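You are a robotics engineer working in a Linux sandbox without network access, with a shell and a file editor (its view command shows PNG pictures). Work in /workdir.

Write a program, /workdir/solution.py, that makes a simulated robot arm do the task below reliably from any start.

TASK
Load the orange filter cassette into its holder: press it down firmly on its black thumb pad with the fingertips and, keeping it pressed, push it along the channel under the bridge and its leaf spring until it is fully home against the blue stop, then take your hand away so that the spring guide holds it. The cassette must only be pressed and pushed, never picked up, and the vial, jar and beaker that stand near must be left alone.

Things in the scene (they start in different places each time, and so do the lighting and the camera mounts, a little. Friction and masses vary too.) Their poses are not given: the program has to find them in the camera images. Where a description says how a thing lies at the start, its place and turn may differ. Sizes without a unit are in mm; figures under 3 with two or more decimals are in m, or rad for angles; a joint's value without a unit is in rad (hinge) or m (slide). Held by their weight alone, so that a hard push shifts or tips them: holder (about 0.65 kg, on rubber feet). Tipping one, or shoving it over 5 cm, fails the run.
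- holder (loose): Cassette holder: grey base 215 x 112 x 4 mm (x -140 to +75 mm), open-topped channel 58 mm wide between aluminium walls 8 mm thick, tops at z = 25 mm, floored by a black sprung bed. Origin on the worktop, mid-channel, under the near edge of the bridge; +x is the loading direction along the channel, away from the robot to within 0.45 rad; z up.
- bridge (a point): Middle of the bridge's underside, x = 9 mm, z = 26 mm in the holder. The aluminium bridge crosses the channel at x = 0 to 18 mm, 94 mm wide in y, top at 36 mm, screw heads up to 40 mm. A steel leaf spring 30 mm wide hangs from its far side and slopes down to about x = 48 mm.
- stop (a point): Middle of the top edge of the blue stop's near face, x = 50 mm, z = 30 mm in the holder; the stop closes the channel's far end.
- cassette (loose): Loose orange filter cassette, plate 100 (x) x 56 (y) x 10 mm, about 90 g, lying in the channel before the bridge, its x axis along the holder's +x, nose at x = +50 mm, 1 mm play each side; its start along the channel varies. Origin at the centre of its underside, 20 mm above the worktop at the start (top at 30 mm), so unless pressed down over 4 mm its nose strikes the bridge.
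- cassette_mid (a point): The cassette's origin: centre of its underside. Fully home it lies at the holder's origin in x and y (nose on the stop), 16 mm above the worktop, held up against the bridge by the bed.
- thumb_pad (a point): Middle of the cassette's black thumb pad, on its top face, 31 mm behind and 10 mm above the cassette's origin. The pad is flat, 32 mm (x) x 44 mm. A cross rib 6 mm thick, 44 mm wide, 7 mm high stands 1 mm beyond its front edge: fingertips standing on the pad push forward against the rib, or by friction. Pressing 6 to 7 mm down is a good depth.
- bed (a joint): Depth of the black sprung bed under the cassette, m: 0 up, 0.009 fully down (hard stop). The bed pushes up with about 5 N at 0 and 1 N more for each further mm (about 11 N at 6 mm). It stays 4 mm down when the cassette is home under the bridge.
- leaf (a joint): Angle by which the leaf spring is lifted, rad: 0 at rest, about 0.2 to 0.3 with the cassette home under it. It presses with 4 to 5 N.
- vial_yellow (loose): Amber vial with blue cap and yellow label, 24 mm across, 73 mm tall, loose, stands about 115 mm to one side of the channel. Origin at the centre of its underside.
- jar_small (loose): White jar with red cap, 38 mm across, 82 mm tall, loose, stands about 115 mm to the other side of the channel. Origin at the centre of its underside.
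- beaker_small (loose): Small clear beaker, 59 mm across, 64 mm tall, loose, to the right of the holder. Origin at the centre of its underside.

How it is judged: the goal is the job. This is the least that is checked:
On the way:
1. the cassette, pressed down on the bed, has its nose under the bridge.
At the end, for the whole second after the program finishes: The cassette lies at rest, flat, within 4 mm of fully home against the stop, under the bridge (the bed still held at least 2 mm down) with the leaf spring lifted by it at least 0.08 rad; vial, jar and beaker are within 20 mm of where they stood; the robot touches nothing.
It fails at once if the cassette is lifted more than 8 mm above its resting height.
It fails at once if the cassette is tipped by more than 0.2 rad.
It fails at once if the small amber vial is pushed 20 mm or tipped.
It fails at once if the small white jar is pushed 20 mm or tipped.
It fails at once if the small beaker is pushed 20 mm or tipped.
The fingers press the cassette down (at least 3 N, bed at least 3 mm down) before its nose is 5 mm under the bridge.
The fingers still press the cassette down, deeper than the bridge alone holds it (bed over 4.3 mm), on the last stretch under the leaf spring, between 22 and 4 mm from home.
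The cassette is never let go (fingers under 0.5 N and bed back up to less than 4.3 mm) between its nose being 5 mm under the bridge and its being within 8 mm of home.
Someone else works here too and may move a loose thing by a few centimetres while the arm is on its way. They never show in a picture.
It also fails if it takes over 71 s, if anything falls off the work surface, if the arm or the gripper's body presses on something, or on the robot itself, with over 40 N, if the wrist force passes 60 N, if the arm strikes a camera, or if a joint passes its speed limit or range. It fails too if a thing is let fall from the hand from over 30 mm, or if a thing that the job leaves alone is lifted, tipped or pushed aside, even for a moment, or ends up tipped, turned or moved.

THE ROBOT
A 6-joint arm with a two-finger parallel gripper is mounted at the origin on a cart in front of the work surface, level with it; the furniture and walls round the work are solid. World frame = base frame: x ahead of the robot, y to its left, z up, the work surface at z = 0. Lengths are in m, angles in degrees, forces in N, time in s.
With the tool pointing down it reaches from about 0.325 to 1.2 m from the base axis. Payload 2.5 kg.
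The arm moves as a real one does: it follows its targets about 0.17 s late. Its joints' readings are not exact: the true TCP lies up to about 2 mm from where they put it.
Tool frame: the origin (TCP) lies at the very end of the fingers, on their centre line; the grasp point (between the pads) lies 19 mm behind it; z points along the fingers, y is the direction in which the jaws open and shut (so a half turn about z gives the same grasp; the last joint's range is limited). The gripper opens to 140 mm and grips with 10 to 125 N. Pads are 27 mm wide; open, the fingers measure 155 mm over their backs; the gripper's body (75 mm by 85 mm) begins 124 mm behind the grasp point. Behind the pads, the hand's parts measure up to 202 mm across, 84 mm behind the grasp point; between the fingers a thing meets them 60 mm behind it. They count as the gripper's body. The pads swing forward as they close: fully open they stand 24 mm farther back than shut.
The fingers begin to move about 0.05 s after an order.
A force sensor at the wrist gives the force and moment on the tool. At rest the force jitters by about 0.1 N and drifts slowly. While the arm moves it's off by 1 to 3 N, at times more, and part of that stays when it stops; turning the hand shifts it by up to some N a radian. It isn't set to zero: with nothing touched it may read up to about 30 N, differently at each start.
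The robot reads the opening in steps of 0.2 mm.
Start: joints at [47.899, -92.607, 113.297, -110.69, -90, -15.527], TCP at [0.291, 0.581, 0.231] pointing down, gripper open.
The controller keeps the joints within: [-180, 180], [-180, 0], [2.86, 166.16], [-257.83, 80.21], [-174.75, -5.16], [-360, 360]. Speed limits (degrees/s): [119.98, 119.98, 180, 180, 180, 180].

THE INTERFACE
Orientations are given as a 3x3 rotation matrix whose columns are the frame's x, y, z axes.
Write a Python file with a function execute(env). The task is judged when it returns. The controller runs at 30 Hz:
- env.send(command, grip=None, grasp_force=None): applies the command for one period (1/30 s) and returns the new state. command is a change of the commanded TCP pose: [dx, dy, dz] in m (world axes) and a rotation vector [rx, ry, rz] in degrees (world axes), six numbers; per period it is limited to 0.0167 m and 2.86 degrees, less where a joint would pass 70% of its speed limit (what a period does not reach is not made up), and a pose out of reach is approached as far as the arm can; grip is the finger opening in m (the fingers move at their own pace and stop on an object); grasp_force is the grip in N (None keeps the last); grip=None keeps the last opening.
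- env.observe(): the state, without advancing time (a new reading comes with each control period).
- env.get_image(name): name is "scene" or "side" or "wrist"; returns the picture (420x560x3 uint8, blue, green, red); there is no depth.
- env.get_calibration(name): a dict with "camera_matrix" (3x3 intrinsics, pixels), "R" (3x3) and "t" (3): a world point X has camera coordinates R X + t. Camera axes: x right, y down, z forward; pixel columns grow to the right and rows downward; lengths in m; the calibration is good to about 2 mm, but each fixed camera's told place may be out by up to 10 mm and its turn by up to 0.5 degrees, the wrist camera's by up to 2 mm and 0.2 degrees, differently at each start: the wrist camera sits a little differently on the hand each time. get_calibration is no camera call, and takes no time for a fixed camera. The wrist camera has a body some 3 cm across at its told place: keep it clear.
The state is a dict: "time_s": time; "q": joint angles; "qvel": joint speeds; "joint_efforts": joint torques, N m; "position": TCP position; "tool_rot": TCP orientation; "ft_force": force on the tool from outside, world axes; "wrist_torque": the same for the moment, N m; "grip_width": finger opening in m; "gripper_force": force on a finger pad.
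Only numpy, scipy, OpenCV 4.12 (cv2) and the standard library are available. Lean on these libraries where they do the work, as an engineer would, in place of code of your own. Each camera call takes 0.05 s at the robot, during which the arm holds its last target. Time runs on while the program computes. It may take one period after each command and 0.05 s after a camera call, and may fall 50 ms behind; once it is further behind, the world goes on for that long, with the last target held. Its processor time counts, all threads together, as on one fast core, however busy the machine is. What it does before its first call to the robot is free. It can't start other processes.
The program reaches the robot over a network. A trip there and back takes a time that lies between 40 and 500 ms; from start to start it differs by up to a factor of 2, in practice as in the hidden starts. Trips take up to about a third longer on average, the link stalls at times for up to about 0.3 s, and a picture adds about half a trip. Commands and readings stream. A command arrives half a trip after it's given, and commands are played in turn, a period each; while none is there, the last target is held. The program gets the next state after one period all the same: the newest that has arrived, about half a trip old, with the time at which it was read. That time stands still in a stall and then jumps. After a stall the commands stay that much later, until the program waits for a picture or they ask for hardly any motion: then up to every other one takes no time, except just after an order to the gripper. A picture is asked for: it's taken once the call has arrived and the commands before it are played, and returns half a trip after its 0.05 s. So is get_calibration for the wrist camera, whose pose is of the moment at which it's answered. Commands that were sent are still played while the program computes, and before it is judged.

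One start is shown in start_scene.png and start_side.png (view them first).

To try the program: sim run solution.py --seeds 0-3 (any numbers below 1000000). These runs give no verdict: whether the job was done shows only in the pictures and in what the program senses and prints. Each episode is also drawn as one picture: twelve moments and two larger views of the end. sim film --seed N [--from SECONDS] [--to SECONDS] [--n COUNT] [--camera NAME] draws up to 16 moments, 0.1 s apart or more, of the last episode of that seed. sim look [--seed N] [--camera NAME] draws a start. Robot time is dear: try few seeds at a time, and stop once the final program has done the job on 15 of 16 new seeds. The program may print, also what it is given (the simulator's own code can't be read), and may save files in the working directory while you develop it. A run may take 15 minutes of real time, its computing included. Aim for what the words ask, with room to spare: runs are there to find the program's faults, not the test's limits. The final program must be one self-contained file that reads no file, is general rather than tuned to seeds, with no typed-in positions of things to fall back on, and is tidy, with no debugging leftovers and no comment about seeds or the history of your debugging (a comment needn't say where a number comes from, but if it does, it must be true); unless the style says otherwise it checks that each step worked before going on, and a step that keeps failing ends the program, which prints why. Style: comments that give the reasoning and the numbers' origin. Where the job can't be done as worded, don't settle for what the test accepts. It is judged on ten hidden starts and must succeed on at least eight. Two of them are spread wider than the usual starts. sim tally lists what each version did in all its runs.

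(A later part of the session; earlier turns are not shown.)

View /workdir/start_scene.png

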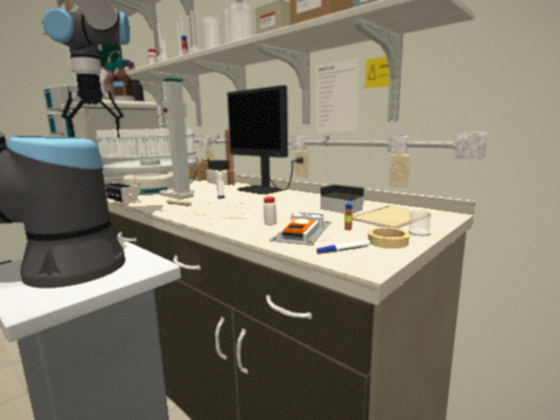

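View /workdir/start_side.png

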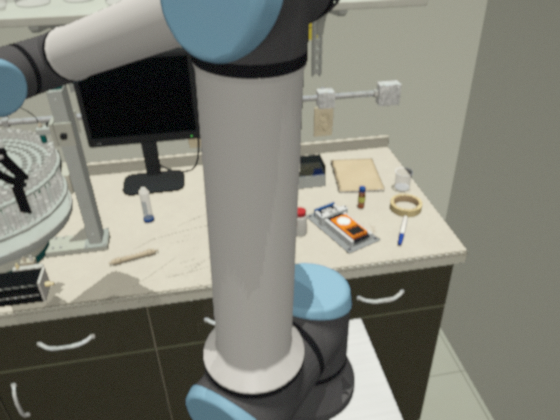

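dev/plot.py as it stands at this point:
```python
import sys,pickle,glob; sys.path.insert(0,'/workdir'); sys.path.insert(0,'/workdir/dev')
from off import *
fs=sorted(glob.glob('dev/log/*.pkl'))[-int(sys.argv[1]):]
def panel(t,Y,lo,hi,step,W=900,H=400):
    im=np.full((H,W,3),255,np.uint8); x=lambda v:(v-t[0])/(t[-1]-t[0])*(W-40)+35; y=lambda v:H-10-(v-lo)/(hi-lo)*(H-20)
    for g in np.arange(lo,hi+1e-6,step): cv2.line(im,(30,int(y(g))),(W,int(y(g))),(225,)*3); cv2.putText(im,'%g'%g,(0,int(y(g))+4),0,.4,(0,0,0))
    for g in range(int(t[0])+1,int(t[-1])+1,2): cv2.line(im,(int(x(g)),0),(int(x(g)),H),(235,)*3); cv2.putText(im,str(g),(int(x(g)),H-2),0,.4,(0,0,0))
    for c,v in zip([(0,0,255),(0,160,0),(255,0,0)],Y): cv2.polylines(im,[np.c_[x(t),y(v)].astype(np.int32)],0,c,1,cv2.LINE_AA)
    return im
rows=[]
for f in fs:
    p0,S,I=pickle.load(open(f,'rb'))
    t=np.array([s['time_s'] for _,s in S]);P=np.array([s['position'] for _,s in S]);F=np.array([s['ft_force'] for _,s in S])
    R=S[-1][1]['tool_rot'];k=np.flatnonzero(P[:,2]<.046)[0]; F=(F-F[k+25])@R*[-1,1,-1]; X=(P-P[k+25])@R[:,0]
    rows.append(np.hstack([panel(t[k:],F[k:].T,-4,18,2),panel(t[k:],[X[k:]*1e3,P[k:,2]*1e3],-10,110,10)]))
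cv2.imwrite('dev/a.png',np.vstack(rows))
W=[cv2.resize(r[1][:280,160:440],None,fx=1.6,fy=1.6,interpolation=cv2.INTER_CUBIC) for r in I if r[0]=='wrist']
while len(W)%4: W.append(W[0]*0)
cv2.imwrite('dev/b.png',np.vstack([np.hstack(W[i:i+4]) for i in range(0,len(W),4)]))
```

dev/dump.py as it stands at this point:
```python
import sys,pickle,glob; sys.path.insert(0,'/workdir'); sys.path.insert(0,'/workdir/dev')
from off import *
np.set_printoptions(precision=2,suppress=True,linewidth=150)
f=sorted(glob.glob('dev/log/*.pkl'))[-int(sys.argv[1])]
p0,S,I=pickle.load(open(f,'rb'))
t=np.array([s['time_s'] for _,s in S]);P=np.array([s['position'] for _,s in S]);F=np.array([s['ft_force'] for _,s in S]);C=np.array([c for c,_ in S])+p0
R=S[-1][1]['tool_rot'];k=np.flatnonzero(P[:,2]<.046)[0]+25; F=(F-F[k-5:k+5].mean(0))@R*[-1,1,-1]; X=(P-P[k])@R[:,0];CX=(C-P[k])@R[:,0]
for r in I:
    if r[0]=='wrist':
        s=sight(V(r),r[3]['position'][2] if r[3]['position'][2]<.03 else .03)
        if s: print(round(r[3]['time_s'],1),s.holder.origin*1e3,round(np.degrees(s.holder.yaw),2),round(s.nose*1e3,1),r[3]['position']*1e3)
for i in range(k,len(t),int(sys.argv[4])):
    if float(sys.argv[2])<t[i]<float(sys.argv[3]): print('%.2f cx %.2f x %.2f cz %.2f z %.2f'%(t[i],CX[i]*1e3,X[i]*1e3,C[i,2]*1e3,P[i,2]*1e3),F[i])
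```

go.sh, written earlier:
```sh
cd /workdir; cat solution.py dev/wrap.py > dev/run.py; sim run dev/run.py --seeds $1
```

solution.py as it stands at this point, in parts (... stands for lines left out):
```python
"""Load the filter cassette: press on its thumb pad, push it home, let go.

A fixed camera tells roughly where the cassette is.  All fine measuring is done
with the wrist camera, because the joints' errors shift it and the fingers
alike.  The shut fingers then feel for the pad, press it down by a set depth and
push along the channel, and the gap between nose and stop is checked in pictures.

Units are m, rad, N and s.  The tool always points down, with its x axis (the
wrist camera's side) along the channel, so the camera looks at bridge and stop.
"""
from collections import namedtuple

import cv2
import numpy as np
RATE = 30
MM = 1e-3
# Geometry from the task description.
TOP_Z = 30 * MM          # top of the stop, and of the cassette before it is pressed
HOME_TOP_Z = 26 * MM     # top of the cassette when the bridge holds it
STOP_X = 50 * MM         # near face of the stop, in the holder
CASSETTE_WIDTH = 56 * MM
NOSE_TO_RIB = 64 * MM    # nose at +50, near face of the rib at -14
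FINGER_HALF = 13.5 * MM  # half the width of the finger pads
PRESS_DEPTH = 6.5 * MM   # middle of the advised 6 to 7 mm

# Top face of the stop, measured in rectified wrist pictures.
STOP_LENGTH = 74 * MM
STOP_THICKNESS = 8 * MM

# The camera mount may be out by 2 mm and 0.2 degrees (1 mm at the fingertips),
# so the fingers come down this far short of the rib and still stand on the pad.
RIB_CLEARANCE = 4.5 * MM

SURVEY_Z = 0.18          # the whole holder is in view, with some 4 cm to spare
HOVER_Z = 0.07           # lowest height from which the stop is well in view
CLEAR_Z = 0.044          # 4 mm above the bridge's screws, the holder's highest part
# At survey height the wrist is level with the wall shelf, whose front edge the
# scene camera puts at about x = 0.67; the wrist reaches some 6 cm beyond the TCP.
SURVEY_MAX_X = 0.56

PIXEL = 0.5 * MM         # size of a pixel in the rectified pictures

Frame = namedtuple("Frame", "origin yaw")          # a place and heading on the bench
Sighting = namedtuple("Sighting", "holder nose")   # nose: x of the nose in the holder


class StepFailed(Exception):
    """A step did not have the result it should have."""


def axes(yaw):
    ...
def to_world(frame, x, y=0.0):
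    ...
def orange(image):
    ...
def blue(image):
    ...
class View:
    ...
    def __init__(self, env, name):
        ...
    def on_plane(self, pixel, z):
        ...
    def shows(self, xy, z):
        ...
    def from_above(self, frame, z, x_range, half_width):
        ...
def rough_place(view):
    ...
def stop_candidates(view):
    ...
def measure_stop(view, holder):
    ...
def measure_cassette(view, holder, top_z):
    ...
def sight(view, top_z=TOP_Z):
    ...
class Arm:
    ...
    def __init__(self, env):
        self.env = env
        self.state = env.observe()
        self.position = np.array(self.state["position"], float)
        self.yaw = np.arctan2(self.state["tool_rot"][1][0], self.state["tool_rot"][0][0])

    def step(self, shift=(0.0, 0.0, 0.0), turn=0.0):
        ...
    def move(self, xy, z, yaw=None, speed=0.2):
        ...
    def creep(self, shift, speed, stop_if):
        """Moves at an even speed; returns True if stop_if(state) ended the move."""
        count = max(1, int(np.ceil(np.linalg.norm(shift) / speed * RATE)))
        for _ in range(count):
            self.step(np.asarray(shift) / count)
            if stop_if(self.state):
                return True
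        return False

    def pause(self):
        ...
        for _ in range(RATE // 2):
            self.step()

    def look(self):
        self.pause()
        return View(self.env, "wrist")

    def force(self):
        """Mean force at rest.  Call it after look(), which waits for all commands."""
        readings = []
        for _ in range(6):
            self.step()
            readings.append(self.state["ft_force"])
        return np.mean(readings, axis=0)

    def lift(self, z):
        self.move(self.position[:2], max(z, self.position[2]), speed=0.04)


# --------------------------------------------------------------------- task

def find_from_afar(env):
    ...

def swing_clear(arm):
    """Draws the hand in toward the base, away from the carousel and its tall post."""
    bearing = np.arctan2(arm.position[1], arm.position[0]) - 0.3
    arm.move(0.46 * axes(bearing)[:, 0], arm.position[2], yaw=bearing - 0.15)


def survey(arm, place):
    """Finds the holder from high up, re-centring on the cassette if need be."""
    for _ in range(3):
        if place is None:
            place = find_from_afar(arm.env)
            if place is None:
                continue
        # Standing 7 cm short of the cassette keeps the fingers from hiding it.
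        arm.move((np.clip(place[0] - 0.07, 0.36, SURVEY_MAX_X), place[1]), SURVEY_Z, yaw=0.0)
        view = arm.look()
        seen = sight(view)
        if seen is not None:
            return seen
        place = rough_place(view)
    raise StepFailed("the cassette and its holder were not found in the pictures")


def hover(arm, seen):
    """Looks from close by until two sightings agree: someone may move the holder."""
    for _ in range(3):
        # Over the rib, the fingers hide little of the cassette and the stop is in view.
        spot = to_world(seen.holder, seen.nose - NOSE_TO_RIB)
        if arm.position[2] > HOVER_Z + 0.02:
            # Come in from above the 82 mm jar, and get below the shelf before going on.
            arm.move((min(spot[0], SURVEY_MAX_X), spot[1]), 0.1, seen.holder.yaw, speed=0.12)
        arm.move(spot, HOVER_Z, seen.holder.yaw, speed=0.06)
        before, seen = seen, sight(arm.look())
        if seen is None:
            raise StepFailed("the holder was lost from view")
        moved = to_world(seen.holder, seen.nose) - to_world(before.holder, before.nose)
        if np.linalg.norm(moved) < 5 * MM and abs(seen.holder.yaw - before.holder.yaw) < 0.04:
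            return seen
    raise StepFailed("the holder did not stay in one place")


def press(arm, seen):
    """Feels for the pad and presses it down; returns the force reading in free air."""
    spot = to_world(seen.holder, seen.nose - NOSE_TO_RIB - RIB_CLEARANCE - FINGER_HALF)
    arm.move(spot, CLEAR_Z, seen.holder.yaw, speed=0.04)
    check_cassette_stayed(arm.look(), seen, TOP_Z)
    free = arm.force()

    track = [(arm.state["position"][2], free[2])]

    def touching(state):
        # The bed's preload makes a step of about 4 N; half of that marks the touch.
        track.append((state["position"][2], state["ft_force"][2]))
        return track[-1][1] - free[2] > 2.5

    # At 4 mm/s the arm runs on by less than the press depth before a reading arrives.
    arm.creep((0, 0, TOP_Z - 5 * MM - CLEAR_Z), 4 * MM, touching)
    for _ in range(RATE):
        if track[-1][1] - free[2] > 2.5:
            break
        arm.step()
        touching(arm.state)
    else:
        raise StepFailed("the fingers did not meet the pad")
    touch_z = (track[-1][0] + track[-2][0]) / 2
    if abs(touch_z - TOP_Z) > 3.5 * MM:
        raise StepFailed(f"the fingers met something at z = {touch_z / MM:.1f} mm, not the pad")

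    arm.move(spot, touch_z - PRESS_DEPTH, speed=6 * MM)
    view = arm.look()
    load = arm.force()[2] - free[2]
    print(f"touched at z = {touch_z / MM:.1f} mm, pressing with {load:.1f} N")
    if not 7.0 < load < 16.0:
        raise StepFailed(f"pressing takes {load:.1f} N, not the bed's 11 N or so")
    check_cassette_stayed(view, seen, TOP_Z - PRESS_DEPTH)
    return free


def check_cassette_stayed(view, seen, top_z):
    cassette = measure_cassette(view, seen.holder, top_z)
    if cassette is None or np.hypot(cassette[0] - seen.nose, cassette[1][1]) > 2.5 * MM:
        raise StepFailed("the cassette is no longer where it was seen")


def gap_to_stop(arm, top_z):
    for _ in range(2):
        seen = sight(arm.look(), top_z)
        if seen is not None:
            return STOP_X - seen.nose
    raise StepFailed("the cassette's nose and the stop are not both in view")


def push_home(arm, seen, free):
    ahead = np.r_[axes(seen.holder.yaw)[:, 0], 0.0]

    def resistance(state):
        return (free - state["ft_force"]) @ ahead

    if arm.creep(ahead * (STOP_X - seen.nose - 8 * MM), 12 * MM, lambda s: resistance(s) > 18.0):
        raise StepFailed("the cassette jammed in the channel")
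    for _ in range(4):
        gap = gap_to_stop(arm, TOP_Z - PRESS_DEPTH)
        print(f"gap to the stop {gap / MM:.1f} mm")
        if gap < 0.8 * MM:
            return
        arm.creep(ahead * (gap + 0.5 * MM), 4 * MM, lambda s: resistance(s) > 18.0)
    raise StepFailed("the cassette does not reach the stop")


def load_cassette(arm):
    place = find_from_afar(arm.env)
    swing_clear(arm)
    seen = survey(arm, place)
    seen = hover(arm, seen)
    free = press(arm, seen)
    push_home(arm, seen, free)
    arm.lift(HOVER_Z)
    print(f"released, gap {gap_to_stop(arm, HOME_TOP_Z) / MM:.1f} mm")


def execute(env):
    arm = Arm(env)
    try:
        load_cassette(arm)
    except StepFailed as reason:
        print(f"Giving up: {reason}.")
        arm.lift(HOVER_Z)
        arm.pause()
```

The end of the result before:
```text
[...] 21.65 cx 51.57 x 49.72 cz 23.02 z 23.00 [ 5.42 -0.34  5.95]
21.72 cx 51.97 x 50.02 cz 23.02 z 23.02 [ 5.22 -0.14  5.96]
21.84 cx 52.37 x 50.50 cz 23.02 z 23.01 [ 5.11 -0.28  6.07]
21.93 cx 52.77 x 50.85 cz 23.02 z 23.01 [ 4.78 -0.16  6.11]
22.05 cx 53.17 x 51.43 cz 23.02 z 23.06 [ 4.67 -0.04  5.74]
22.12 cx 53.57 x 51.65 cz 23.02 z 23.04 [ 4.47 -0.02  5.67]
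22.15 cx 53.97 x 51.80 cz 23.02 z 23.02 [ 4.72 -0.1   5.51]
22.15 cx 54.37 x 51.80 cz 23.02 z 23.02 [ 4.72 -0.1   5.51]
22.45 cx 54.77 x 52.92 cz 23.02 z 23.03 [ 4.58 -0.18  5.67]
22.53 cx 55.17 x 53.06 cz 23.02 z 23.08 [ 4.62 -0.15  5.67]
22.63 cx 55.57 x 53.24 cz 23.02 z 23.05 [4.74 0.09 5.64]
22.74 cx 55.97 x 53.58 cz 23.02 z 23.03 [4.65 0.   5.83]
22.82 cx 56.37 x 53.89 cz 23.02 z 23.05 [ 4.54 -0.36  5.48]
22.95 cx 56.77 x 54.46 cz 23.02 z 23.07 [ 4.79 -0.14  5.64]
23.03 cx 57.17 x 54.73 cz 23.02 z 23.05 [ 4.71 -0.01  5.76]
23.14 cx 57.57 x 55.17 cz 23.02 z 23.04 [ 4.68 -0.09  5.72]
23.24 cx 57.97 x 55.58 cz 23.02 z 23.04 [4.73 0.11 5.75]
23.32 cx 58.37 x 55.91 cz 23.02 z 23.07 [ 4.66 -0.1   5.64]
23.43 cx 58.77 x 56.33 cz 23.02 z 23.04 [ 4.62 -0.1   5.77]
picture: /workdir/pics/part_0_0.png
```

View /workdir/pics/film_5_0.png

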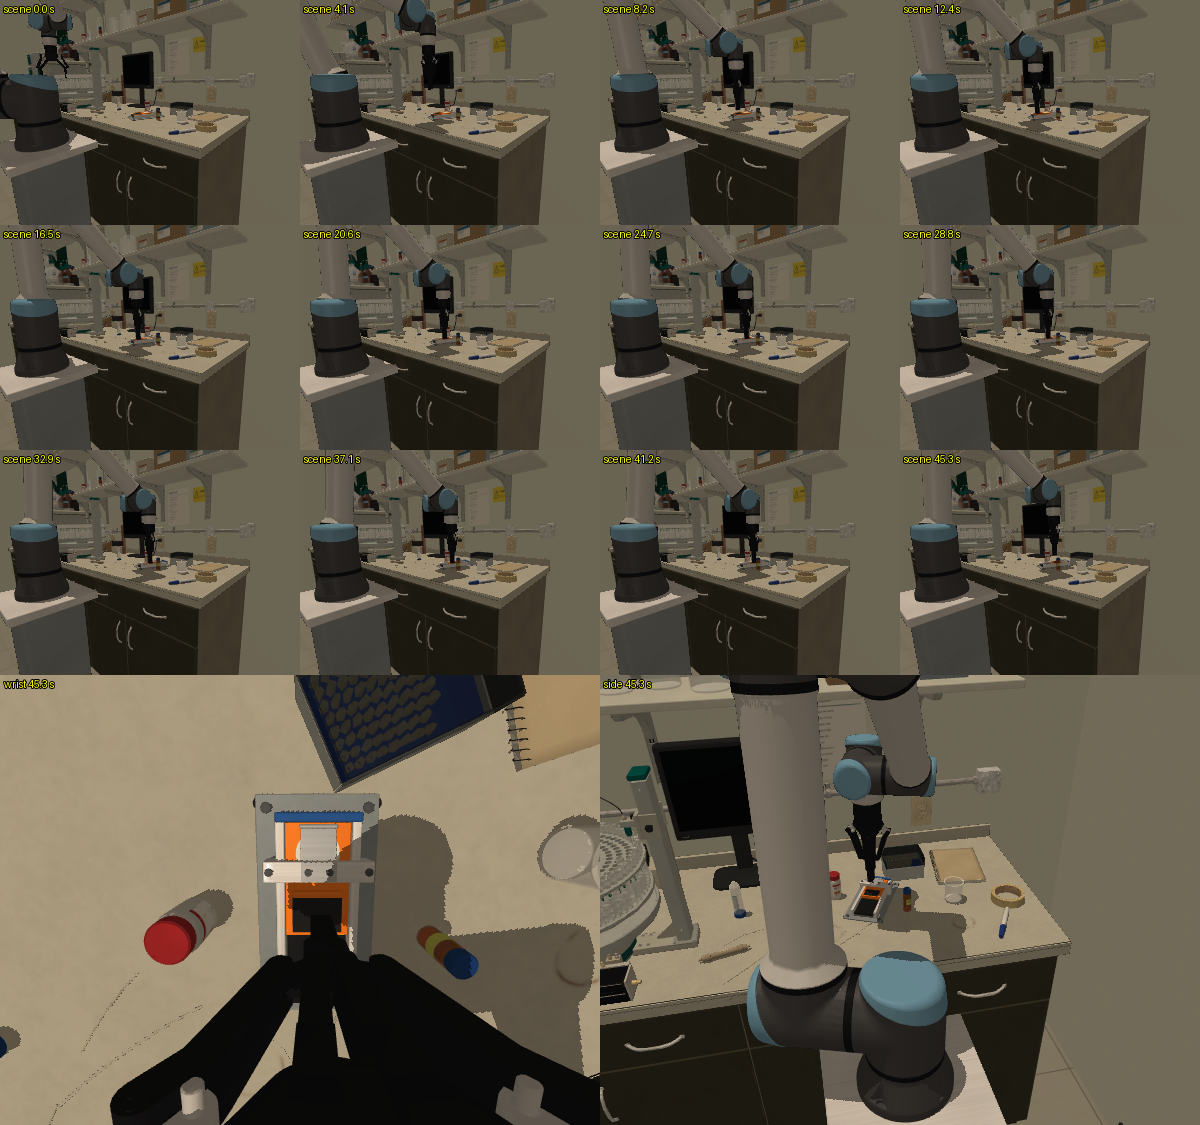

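```bash
cd /workdir; cat > dev/exp.py <<'E'

def load_cassette(arm):
    place = find_from_afar(arm.env)
    swing_clear(arm)
    seen = hover(arm, survey(arm, place))
    free = press(arm, seen)
    ahead = np.r_[axes(seen.holder.yaw)[:, 0], 0.0]
    arm.move(arm.position[:2], arm.position[2]-3.0*MM, speed=.004)
    for i in range(4):
        arm.look(); F=arm.force()[2]-free[2]; print('F',F,arm.position[2],arm.state['position'][2])
        if F>22: break
        arm.move(arm.position[:2], arm.position[2]-(25-F)/20*MM, speed=.004)
    arm.creep(ahead*(STOP_X-seen.nose-5*MM),10*MM,lambda s:False)
    g=gap_to_stop(arm,.021); print('gap',g)
    if g<.009:
        arm.creep(ahead*(g+3*MM),3*MM,lambda s:False)
        print('gap',gap_to_stop(arm,.021))
    arm.lift(HOVER_Z)
    print(f"released, gap {gap_to_stop(arm, HOME_TOP_Z) / MM:.1f} mm")
E
cat solution.py dev/exp.py dev/wrap.py > dev/run.py; sim run dev/run.py --seeds 0-3; sed -i 's/,-4,18,2)/,-4,36,4)/' dev/plot.py; python3 dev/plot.py 4; for i in 4 3 2 1; do python3 dev/dump.py $i 0 0 1; echo; done
```

View /workdir/dev/a.png

```text
seed 0: ran (35.63 s)
  peaks (forces smoothed over 0.04 s; joint_speed as a share of its limit): {'wrist_N': 38.53, 'joint_speed': 0.38}
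  printed:
    touched at z = 29.5 mm, pressing with 10.2 N
    F 12.959342676117139 0.020019689608065647 0.020636861770655202
    F 15.732761753548708 0.0194176567418715 0.020141660254110762
    F 22.0261209151504 0.01895429482954894 0.019988857879577215
    gap 0.004749999855133316
    gap -0.00024999999987854876
    released, gap -0.2 mm
    /workdir/dev/log/1799214066365.pkl
seed 1: ran (43.93 s)
  peaks (forces smoothed over 0.04 s; joint_speed as a share of its limit): {'wrist_N': 40.61, 'joint_speed': 0.36}
  printed:
    touched at z = 29.5 mm, pressing with 9.7 N
    F 12.51615313284921 0.019994336686977116 0.020562284291264752
    F 16.150833130144363 0.019370144343619587 0.02012497103645256
    F 21.878426375991936 0.01892768600012681 0.01993703214210368
    F 25.124639537297092 0.018771607318926405 0.01985564506985946
    gap 0.004249999143833838
    gap -0.00024866940221345
    released, gap -0.2 mm
    /workdir/dev/log/1799214074787.pkl
seed 2: ran (38.77 s)
  peaks (forces smoothed over 0.04 s; joint_speed as a share of its limit): {'wrist_N': 44.05, 'joint_speed': 0.36}
  printed:
    touched at z = 29.5 mm, pressing with 10.1 N
    F 12.778883431634023 0.020048802371191308 0.02062252990331586
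    F 15.459244019158518 0.019437746542773016 0.02015848106167528
    F 22.18117333846871 0.01896070874373094 0.01998485116517424
    gap 0.005499999991950923
    gap -2.914335439641036e-16
    released, gap -0.2 mm
    /workdir/dev/log/1799214070733.pkl
seed 3: ran (44.31 s)
  peaks (forces smoothed over 0.04 s; joint_speed as a share of its limit): {'wrist_N': 52.7, 'joint_speed': 0.49}
  printed:
    touched at z = 29.5 mm, pressing with 10.5 N
    F 13.35775111290518 0.0200013014620152 0.020419090141681338
    F 19.18919881094594 0.019419189017660456 0.02007428567177409
    F 25.64178168720847 0.019128648958207744 0.019917259955793597
    gap 0.004999999849086563
    gap 0.00024999999704251874
    released, gap -0.0 mm
    /workdir/dev/log/1799214073294.pkl
seed 0 drawn, picture: /workdir/pics/film_9_0.png
seed 1 drawn, picture: /workdir/pics/film_9_1.png
seed 2 drawn, picture: /workdir/pics/film_9_2.png
seed 3 drawn, picture: /workdir/pics/film_9_3.png
4 run
4.6 [619.22 -27.88] -24.96 -6.5 [493.57  12.1  180.01]
7.3 [618.9  -28.62] -24.83 -6.5 [555.29   1.9   70.02]
9.2 [618.88 -28.68] -24.82 -7.0 [538.57   8.56  44.  ]
15.5 [618.8  -28.77] -24.86 -6.5 [539.08   8.41  23.54]
17.6 [618.57 -28.63] -24.83 -6.0 [539.19   8.4   20.62]
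19.5 [618.77 -28.71] -24.83 -6.0 [539.33   8.34  20.14]
21.4 [618.92 -28.84] -24.92 -6.0 [539.63   8.27  19.96]
27.9 [618.92 -28.76] -25.28 45.3 [586.35 -13.24  20.13]
31.7 [620.9  -29.57] -25.41 50.2 [593.14 -16.37  20.08]
34.2 [621.26 -29.1 ] -25.65 50.2 [592.35 -16.33  70.01]

4.9 [649.33  10.  ] -21.07 -10.0 [506.7   31.55 179.99]
7.8 [649.     9.92] -21.06 -9.5 [580.3   36.61  70.03]
10.0 [648.83   9.95] -21.11 -10.0 [563.63  42.79  44.02]
16.5 [648.75   9.86] -21.12 -9.5 [564.05  42.71  23.5 ]
18.8 [648.77   9.83] -21.08 -9.5 [564.15  42.73  20.61]
21.0 [648.69   9.85] -21.1 -9.5 [564.28  42.66  20.14]
23.2 [648.2   10.03] -21.15 -8.5 [564.56  42.62  19.95]
30.3 [649.41   9.77] -21.51 44.5 [615.37  23.14  20.13]
34.6 [651.46   9.08] -21.51 50.0 [622.9   20.31  20.03]
37.3 [651.3    9.63] -21.85 50.2 [622.41  20.17  70.  ]

7.9 [567.1  -79.56] 4.23 -18.0 [433.77 -84.21 179.98]
10.9 [566.35 -80.09] 4.36 -17.5 [485.33 -85.6   70.  ]
13.4 [566.41 -80.1 ] 4.4 -18.0 [467.16 -87.66  44.01]
20.2 [566.2  -80.35] 4.41 -17.5 [467.46 -87.9   23.36]
22.8 [566.34 -80.2 ] 4.54 -17.8 [467.48 -87.91  20.41]
25.3 [566.27 -80.49] 4.39 -17.5 [467.73 -88.08  20.08]
27.6 [566.28 -80.55] 4.38 -17.5 [467.75 -88.13  19.88]
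35.7 [566.24 -81.04] 5.12 45.0 [530.08 -83.74  20.13]
39.9 [568.56 -80.98] 5.2 49.8 [537.59 -83.2   20.09]
42.8 [568.49 -80.22] 4.51 50.0 [537.46 -82.32  70.02]

4.8 [624.65 138.6 ] 23.35 -14.5 [477.76  92.81 180.  ]
8.0 [623.81 137.43] 23.29 -14.5 [552.6  107.49  70.02]
10.6 [623.48 137.44] 23.32 -14.5 [535.19  99.26  44.01]
17.4 [623.5  137.13] 23.46 -14.0 [535.59  99.22  23.41]
20.0 [623.51 137.04] 23.44 -14.0 [535.77  99.15  20.59]
22.5 [623.45 137.06] 23.55 -13.5 [535.92  99.16  20.09]
25.0 [623.38 136.98] 23.62 -13.5 [536.25  99.11  19.95]
27.6 [623.39 136.94] 23.59 -13.5 [536.28  99.07  19.85]
35.3 [623.97 136.52] 24.16 45.8 [591.01 122.38  20.09]
39.4 [625.94 137.26] 24.22 50.2 [597.41 125.14  20.06]
42.4 [625.78 137.89] 23.46 50.0 [596.45 125.68  69.98]
```

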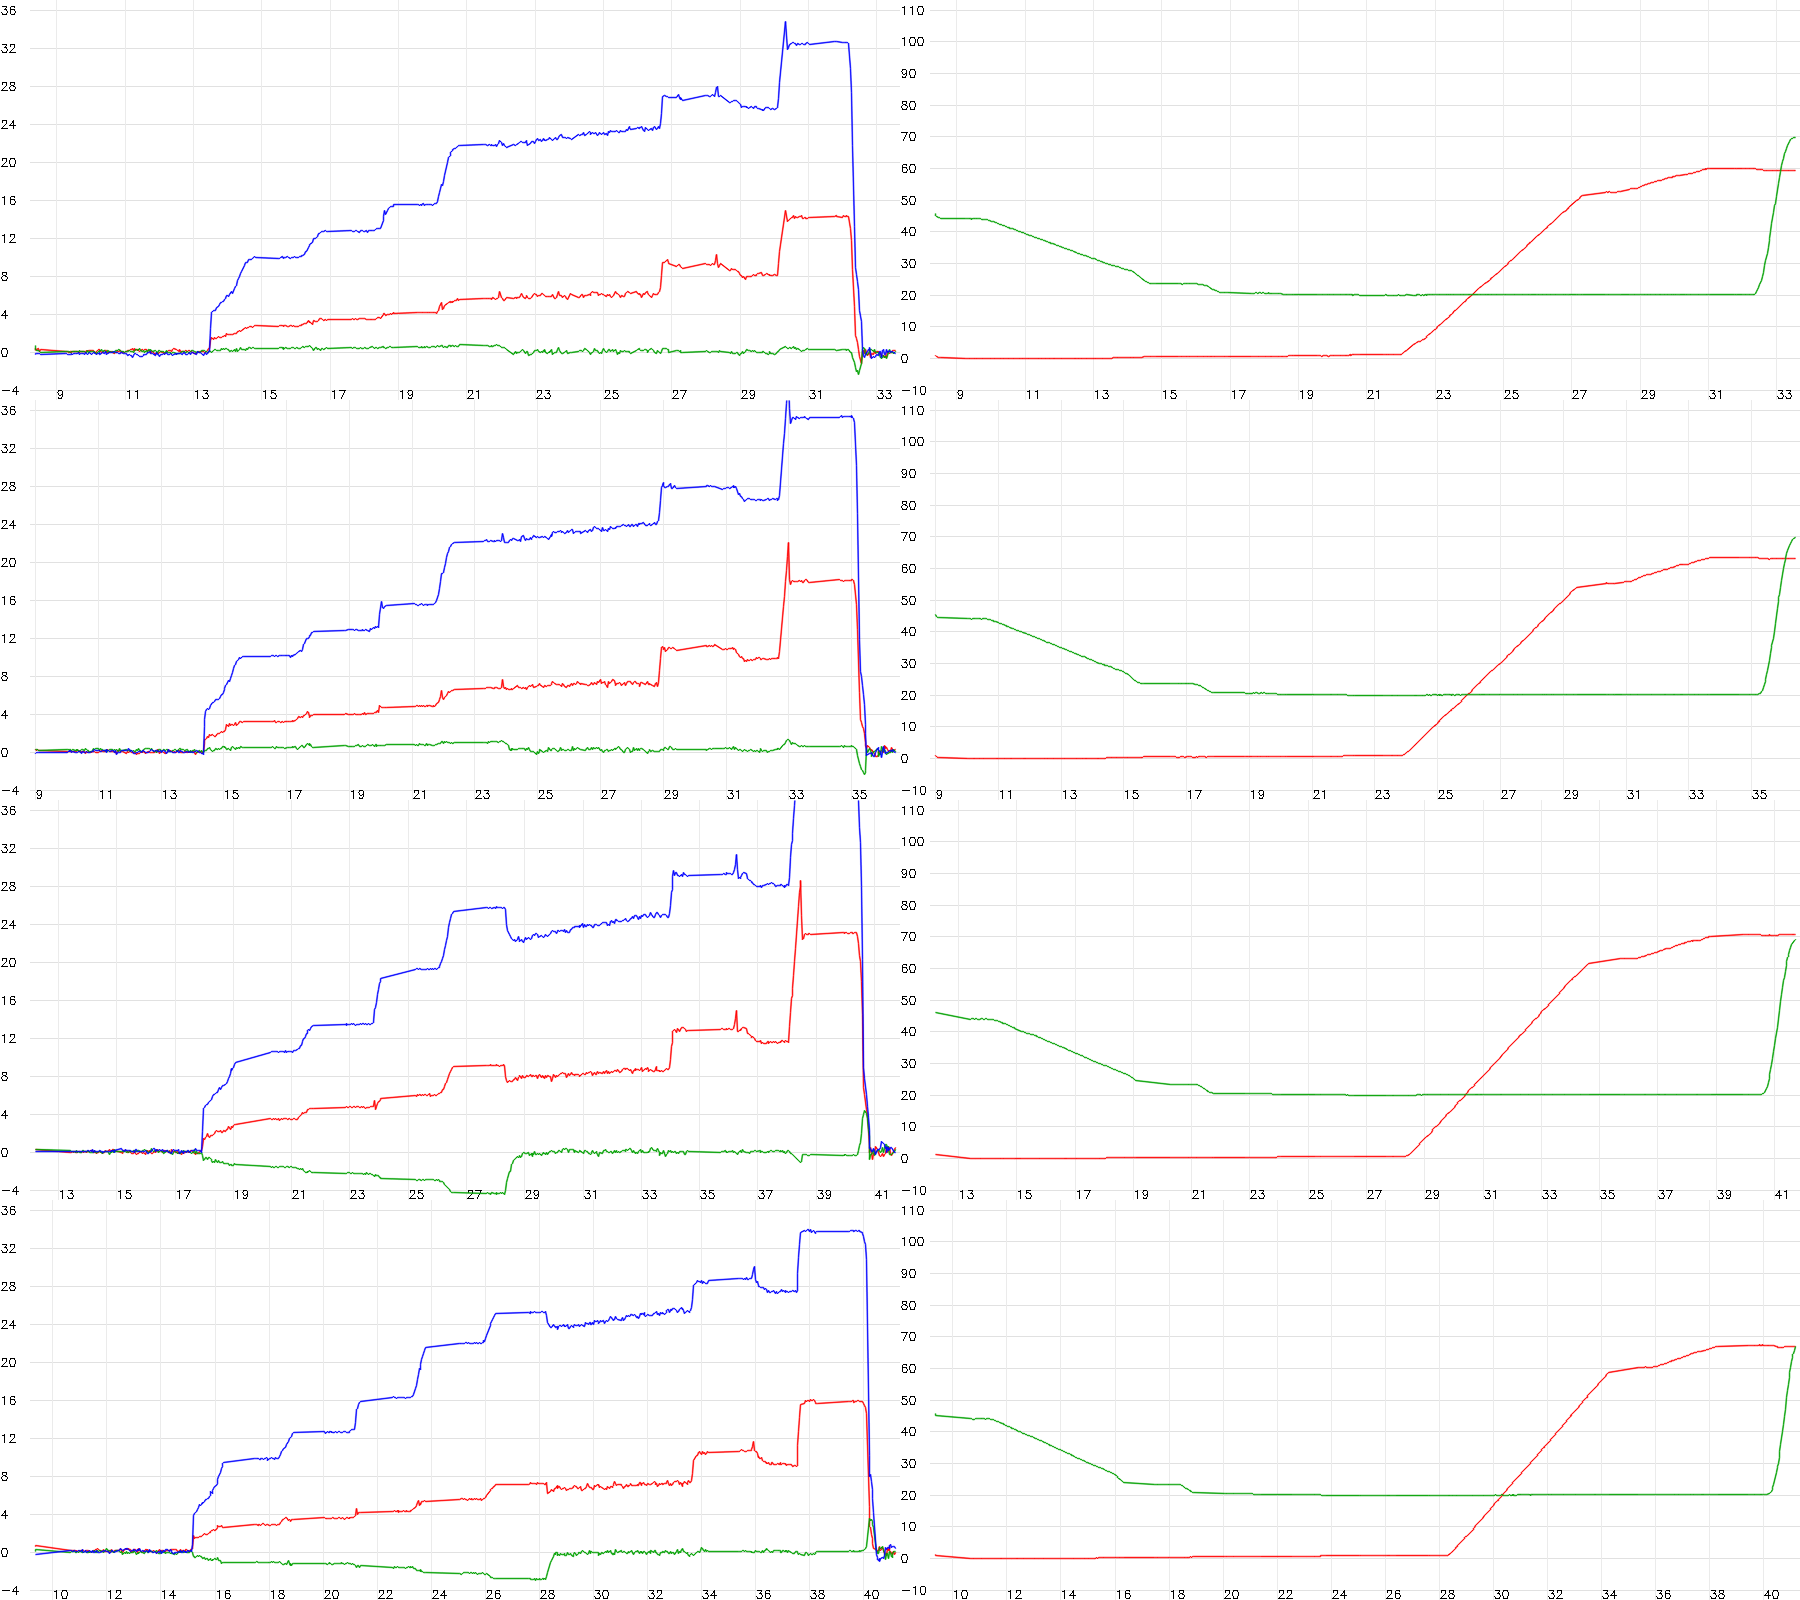

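```bash
cd /workdir; python3 - <<'E'
s=open('solution.py').read()
s=s.replace('''alike.  The shut fingers then feel for the pad, press it down by a set depth and
push along the channel, and the gap between nose and stop is checked in pictures.
''','''alike.  The shut fingers then feel for the pad, press it down and push along the
channel, and the gap between nose and stop is checked in pictures.

The holder is loose, and with a light press the leaf spring resists about as much
as the feet grip.  Measured in pushes, the feet have some 1.4 times the friction
of the cassette on the bed, so each newton of press adds more grip than drag.
The cassette is therefore pressed right down onto the bed's hard stop until its
nose is past the leaf's slope, and more lightly again to meet the blue stop.
''')
s=s.replace('''PRESS_DEPTH = 6.5 * MM   # middle of the advised 6 to 7 mm
''','''PRESS_DEPTH = 6.5 * MM   # middle of the advised 6 to 7 mm
BED_TRAVEL = 9 * MM
''')
s=s.replace('''SURVEY_Z = 0.18 ''','''# With the lowest friction measured (0.25 on the bed, 0.36 on the bench), grip and
# drag under the leaf break even at a press of about 12 N.
FIRM_PRESS = 21.0
FIRMER_PRESS = 27.0      # should the holder slide all the same
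FORCE_LIMIT = 42.0       # a push stops here, well short of the wrist's 60 N
ARM_STIFFNESS = 18.0 / MM   # measured: 14 to 22 N/mm, pressing on the bed's hard stop
MAX_HOLDER_SLIP = 20 * MM   # one more push on top of this stays below the 5 cm allowed

SURVEY_Z = 0.18 ''')
s=s.replace('''HOVER_Z = 0.07           # lowest height from which the stop is well in view
''','''CROSS_Z = 0.10           # fingers above the 82 mm jar, wrist below the shelf
HOVER_Z = 0.07           # close, yet with the stop well inside the picture
''')
s=s.replace('''Sighting = namedtuple("Sighting", "holder nose")   # nose: x of the nose in the holder
''','''Sighting = namedtuple("Sighting", "holder nose")   # nose: x of the nose in the holder
''')
a=s.index('    def force(self):'); b=s.index('    def lift(self')
s=s[:a]+'''    def wait(self):
        """Returns once the arm is at rest: this call is answered after all commands."""
        self.pause()
        self.env.get_calibration("wrist")

    def mean_reading(self):
        """Mean of the force sensor's readings; to be called after look() or wait()."""
        readings = []
        for _ in range(6):
            self.step()
            readings.append(self.state["ft_force"])
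        return np.mean(readings, axis=0)

    def tare(self):
        self.zero = self.mean_reading()

    def force(self):
        """The newest force on the tool, counted from the last tare()."""
        return self.state["ft_force"] - self.zero

    def load(self):
        """The force with which the resting fingers press down."""
        return (self.mean_reading() - self.zero)[2]

'''+s[b:]
s=s.replace('''        self.yaw = np.arctan2(self.state["tool_rot"][1][0], self.state["tool_rot"][0][0])
''','''        self.yaw = np.arctan2(self.state["tool_rot"][1][0], self.state["tool_rot"][0][0])
        self.zero = np.array(self.state["ft_force"], float)
''')
s=s.replace("returns True if stop_if(state) ended","returns True if stop_if() ended").replace("if stop_if(self.state):","if stop_if():")
s=s.replace('''        self.move(self.position[:2], max(z, self.position[2]), speed=0.04)
''','''        if z > self.position[2]:
            self.move(self.position[:2], z, speed=0.04)
''')
a=s.index('def survey(')
s=s[:a]+'''def survey(arm, place):
    """Finds the holder from high up, re-centring on the cassette if need be."""
    for _ in range(3):
        if place is None:
            place = find_from_afar(arm.env)
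            if place is None:
                continue
        # Standing 7 cm short of the cassette keeps the fingers from hiding it; 0.36
        # keeps the hand outside the circle round the base that it cannot reach.
        arm.move((np.clip(place[0] - 0.07, 0.36, SURVEY_MAX_X), place[1]), SURVEY_Z, yaw=0.0)
        view = arm.look()
        seen = sight(view)
        if seen is not None:
            return seen
        place = rough_place(view)
    raise StepFailed("the cassette and its holder were not found in the pictures")


def cross_over(arm, xy, yaw):
    """The way between survey height and the holder, clear of both jar and shelf."""
    arm.lift(CROSS_Z)
    arm.move((min(xy[0], SURVEY_MAX_X), xy[1]), CROSS_Z, yaw, speed=0.12)


def hover(arm, seen):
    """Looks from close by until two sightings agree: someone may move the holder."""
    cross_over(arm, to_world(seen.holder, seen.nose - NOSE_TO_RIB), seen.holder.yaw)
    for _ in range(3):
        # Over the rib, the fingers hide little of the cassette and the stop is in view.
        arm.move(to_world(seen.holder, seen.nose - NOSE_TO_RIB), HOVER_Z, seen.holder.yaw,
                 speed=0.06)
        before, seen = seen, sight(arm.look())
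        if seen is None:
            raise StepFailed("the holder was lost from view")
        moved = to_world(seen.holder, seen.nose) - to_world(before.holder, before.nose)
        if np.linalg.norm(moved) < 5 * MM and abs(seen.holder.yaw - before.holder.yaw) < 0.04:
            return seen
    raise StepFailed("the holder did not stay in one place")


def check_cassette_stayed(view, seen, top_z):
    cassette = measure_cassette(view, seen.holder, top_z)
    if cassette is None or np.hypot(cassette[0] - seen.nose, cassette[1][1]) > 2.5 * MM:
        raise StepFailed("the cassette is no longer where it was seen")


def feel_for_pad(arm):
    """Lowers the fingers until they touch, and returns the height read at the touch."""
    heights = [arm.state["position"][2]]

    def touching():
        heights.append(arm.state["position"][2])
        # The bed's preload makes a step of about 4 N at the touch.
        return arm.force()[2] > 2.5

    # At 4 mm/s the arm runs on by less than the press depth before a reading arrives.
    # The way ends level with the channel's walls, so a miss cannot press on them.
    if not arm.creep((0, 0, TOP_Z - 5 * MM - CLEAR_Z), 4 * MM, touching):
        for _ in range(RATE):   # the last readings are still on their way
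            arm.step()
            if touching():
                break
        else:
            raise StepFailed("the fingers did not meet the pad")
    touch_z = np.mean(heights[-2:])
    # The rib is 7 mm higher than the pad, and the height read is good to 2 mm.
    if abs(touch_z - TOP_Z) > 3.5 * MM:
        raise StepFailed(f"the fingers met something at z = {touch_z / MM:.1f} mm, not the pad")
    return touch_z


def press(arm, seen):
    """Presses the pad down against the bed's spring; returns the pad's height at rest."""
    spot = to_world(seen.holder, seen.nose - NOSE_TO_RIB - RIB_CLEARANCE - FINGER_HALF)
    arm.move(spot, CLEAR_Z, seen.holder.yaw, speed=0.04)
    check_cassette_stayed(arm.look(), seen, TOP_Z)
    arm.tare()
    touch_z = feel_for_pad(arm)
    arm.move(spot, touch_z - PRESS_DEPTH, speed=6 * MM)
    check_cassette_stayed(arm.look(), seen, TOP_Z - PRESS_DEPTH)
    load = arm.load()
    if not 6.5 < load < 15.0:
        raise StepFailed(f"pressing takes {load:.1f} N, not the bed's 11 N or so")
    return touch_z


def find_and_press(arm, place):
    """Up to the press nothing has been moved, so a failed try can simply be repeated."""
    for tries_left in (2, 1, 0):
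        seen = survey(arm, place)
        try:
            seen = hover(arm, seen)
            return seen, press(arm, seen)
        except StepFailed as reason:
            if not tries_left:
                raise
            print(f"Trying again: {reason}.")
            place = to_world(seen.holder, seen.nose - NOSE_TO_RIB)
            cross_over(arm, arm.position, arm.yaw)


def set_load(arm, wanted):
    """On the hard stop only the arm yields, so its stiffness turns force into height."""
    for _ in range(5):
        arm.wait()
        load = arm.load()
        if abs(wanted - load) < 3.0:
            return
        arm.move(arm.position[:2], arm.position[2] - (wanted - load) / ARM_STIFFNESS)
    raise StepFailed(f"the press stays at {load:.1f} N in place of {wanted:.0f} N")


def bear_down(arm, touch_z):
    """Presses the bed onto its hard stop."""
    arm.move(arm.position[:2], touch_z - BED_TRAVEL)
    # The spring alone gives 14 N at most.  At 0.7 mm/s, even a reading that is a
    # second late lets the force run on by only 13 N.
    arm.creep((0, 0, -2.5 * MM), 0.7 * MM, lambda: arm.force()[2] > 15.5)
    set_load(arm, FIRM_PRESS)


def push(arm, seen, distance, speed):
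    """Moves the fingers along the channel at an unchanged height."""
    shift = np.r_[axes(seen.holder.yaw)[:, 0] * distance, 0.0]
    if arm.creep(shift, speed, lambda: np.linalg.norm(arm.force()) > FORCE_LIMIT):
        raise StepFailed("the cassette jammed in the channel")


def check_progress(arm, seen, top_z):
    """The gap from nose to stop, and how far the holder has slid since the press."""
    for _ in range(2):
        now = sight(arm.look(), top_z)
        if now is not None:
            slip = np.linalg.norm(to_world(now.holder, STOP_X) - to_world(seen.holder, STOP_X))
            if slip > MAX_HOLDER_SLIP:
                raise StepFailed("the holder slides along with the cassette")
            return STOP_X - now.nose, slip
    raise StepFailed("the cassette's nose and the stop are not both in view")


def push_under_leaf(arm, seen):
    """Brings the nose past the leaf's slope, which ends about 3 mm before the stop.

    It must not reach the stop yet: with the bed bottomed out, that would take the
    wrist force near its limit.  So the long push ends 6 mm short, for a fresh look.
    """
    push(arm, seen, STOP_X - seen.nose - 6 * MM, 12 * MM)
    for _ in range(4):
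        gap, slip = check_progress(arm, seen, TOP_Z - BED_TRAVEL)
        if gap < 2.6 * MM:
            return gap
        if slip > 3 * MM:
            set_load(arm, FIRMER_PRESS)
        push(arm, seen, gap - 1.5 * MM, 5 * MM)
    raise StepFailed("the cassette does not go under the leaf spring")


def seat(arm, seen, touch_z, gap):
    """Eases back onto the bed's spring and closes the last gap with a few newtons."""
    arm.move(arm.position[:2], touch_z - PRESS_DEPTH)
    for _ in range(3):
        # One millimetre more takes up the arm's give and the error of the picture.
        push(arm, seen, gap + 1 * MM, 3 * MM)
        gap, _ = check_progress(arm, seen, TOP_Z - PRESS_DEPTH)
        if gap < 0.6 * MM:   # less than a pixel of the wrist camera
            return
    raise StepFailed(f"the cassette stays {gap / MM:.1f} mm short of the stop")


def release(arm, seen):
    """Straight up, so as not to drag the cassette back; then checks that it stayed."""
    arm.lift(HOVER_Z)
    gap, slip = check_progress(arm, seen, HOME_TOP_Z)
    if gap > 2 * MM:
        raise StepFailed(f"the cassette came back {gap / MM:.1f} mm when let go")
    print(f"Cassette loaded: {gap / MM:.1f} mm from the stop, holder moved {slip / MM:.1f} mm.")


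def execute(env):
    arm = Arm(env)
    try:
        place = find_from_afar(env)
        swing_clear(arm)
        seen, touch_z = find_and_press(arm, place)
        bear_down(arm, touch_z)
        gap = push_under_leaf(arm, seen)
        seat(arm, seen, touch_z, gap)
        release(arm, seen)
    except StepFailed as reason:
        print(f"Giving up: {reason}.")
        arm.lift(HOVER_Z)
        arm.pause()
'''
open('solution.py','w').write(s)
E
bash dev/go.sh 3-6; python3 dev/plot.py 4; for i in 4 3 2 1; do python3 dev/dump.py $i 0 0 1; echo; done
```

View /workdir/dev/a.png

```text
seed 3: ran (40.79 s)
  peaks (forces smoothed over 0.04 s; joint_speed as a share of its limit): {'wrist_N': 31.62, 'joint_speed': 0.49}
  printed:
    Cassette loaded: 0.0 mm from the stop, holder moved 0.2 mm.
    /workdir/dev/log/1799214204853.pkl
seed 4: ran (36.46 s)
  peaks (forces smoothed over 0.04 s; joint_speed as a share of its limit): {'wrist_N': 34.13, 'joint_speed': 0.41}
  printed:
    Cassette loaded: -0.2 mm from the stop, holder moved 0.6 mm.
    /workdir/dev/log/1799214204278.pkl
seed 5: ran (34.73 s)
  peaks (forces smoothed over 0.04 s; joint_speed as a share of its limit): {'wrist_N': 30.26, 'joint_speed': 0.49}
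  printed:
    Cassette loaded: -0.5 mm from the stop, holder moved 0.4 mm.
    /workdir/dev/log/1799214204128.pkl
seed 6: ran (36.14 s)
  peaks (forces smoothed over 0.04 s; joint_speed as a share of its limit): {'wrist_N': 26.97, 'joint_speed': 0.43}
  printed:
    Cassette loaded: -0.0 mm from the stop, holder moved 0.2 mm.
    /workdir/dev/log/1799214205143.pkl
seed 3 drawn, picture: /workdir/pics/film_13_3.png
seed 4 drawn, picture: /workdir/pics/film_13_4.png
seed 5 drawn, picture: /workdir/pics/film_13_5.png
seed 6 drawn, picture: /workdir/pics/film_13_6.png
4 run
4.5 [519.81  44.77] -10.97 -18.5 [360.01  36.95 179.99]
7.3 [519.08  44.1 ] -11.01 -18.0 [438.82  60.45  69.99]
9.4 [518.83  43.93] -11.16 -18.0 [420.91  63.16  43.97]
15.8 [518.71  43.87] -11.02 -17.5 [421.34  63.03  23.47]
19.2 [518.07  44.16] -10.86 -16.5 [421.85  62.94  20.08]
25.8 [519.01  43.81] -11.08 44.5 [482.7   51.08  20.21]
27.9 [519.34  43.75] -11.01 48.0 [486.64  50.33  20.22]
30.8 [519.21  43.8 ] -11.0 50.0 [488.57  50.03  23.13]
33.3 [519.45  44.14] -11.18 50.0 [488.65  50.01  70.  ]

5.0 [595.89   5.34] -21.41 -10.0 [439.99  31.12 180.01]
8.1 [596.34   3.97] -21.34 -10.0 [527.    32.38  70.01]
10.5 [596.     3.89] -21.45 -10.0 [510.66  37.43  44.02]
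17.1 [595.39   3.97] -21.42 -9.0 [510.99  37.37  23.43]
20.7 [595.02   4.36] -21.26 -8.2 [511.33  37.29  19.98]
26.9 [596.42   3.71] -22.02 44.0 [561.57  17.78  20.15]
29.3 [596.29   3.82] -22.06 48.8 [565.83  16.1   20.18]
32.1 [596.41   3.68] -21.95 50.0 [567.02  15.51  23.05]
35.0 [596.67   4.12] -22.28 50.2 [567.27  15.31  70.04]

7.9 [567.1  -79.56] 4.23 -18.0 [433.77 -84.21 179.98]
10.9 [566.35 -80.09] 4.36 -17.5 [485.33 -85.6   70.  ]
13.4 [566.41 -80.1 ] 4.4 -18.0 [467.16 -87.66  44.01]
20.2 [566.2  -80.35] 4.41 -17.5 [467.46 -87.9   23.36]
23.8 [565.52 -80.55] 4.52 -16.5 [467.82 -88.17  20.02]
30.7 [566.66 -80.92] 5.06 43.3 [529.03 -83.74  20.18]
33.6 [566.44 -81.03] 5.0 49.0 [534.35 -83.35  20.22]
36.4 [566.34 -80.63] 4.71 50.0 [535.5  -82.62  23.06]
39.3 [566.5  -80.22] 4.35 50.0 [535.71 -82.44  70.  ]

5.5 [ 583.08 -137.89] -6.39 -4.0 [ 455.18 -118.13  179.95]
8.5 [ 582.7  -138.52] -6.38 -4.5 [ 515.48 -130.31   70.  ]
10.8 [ 582.56 -138.69] -6.47 -5.0 [ 496.71 -128.9    43.99]
17.4 [ 582.71 -138.82] -6.21 -4.5 [ 497.12 -129.17   23.43]
21.1 [ 582.26 -138.83] -5.98 -3.5 [ 497.59 -129.53   20.06]
26.9 [ 582.42 -139.41] -5.74 44.2 [ 545.67 -135.01   20.15]
29.2 [ 582.48 -139.44] -5.54 48.8 [ 549.93 -135.47   20.17]
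32.0 [ 582.22 -138.99] -6.12 50.2 [ 551.37 -135.16   23.16]
34.7 [ 582.51 -138.63] -6.36 50.0 [ 551.36 -134.99   69.98]
```

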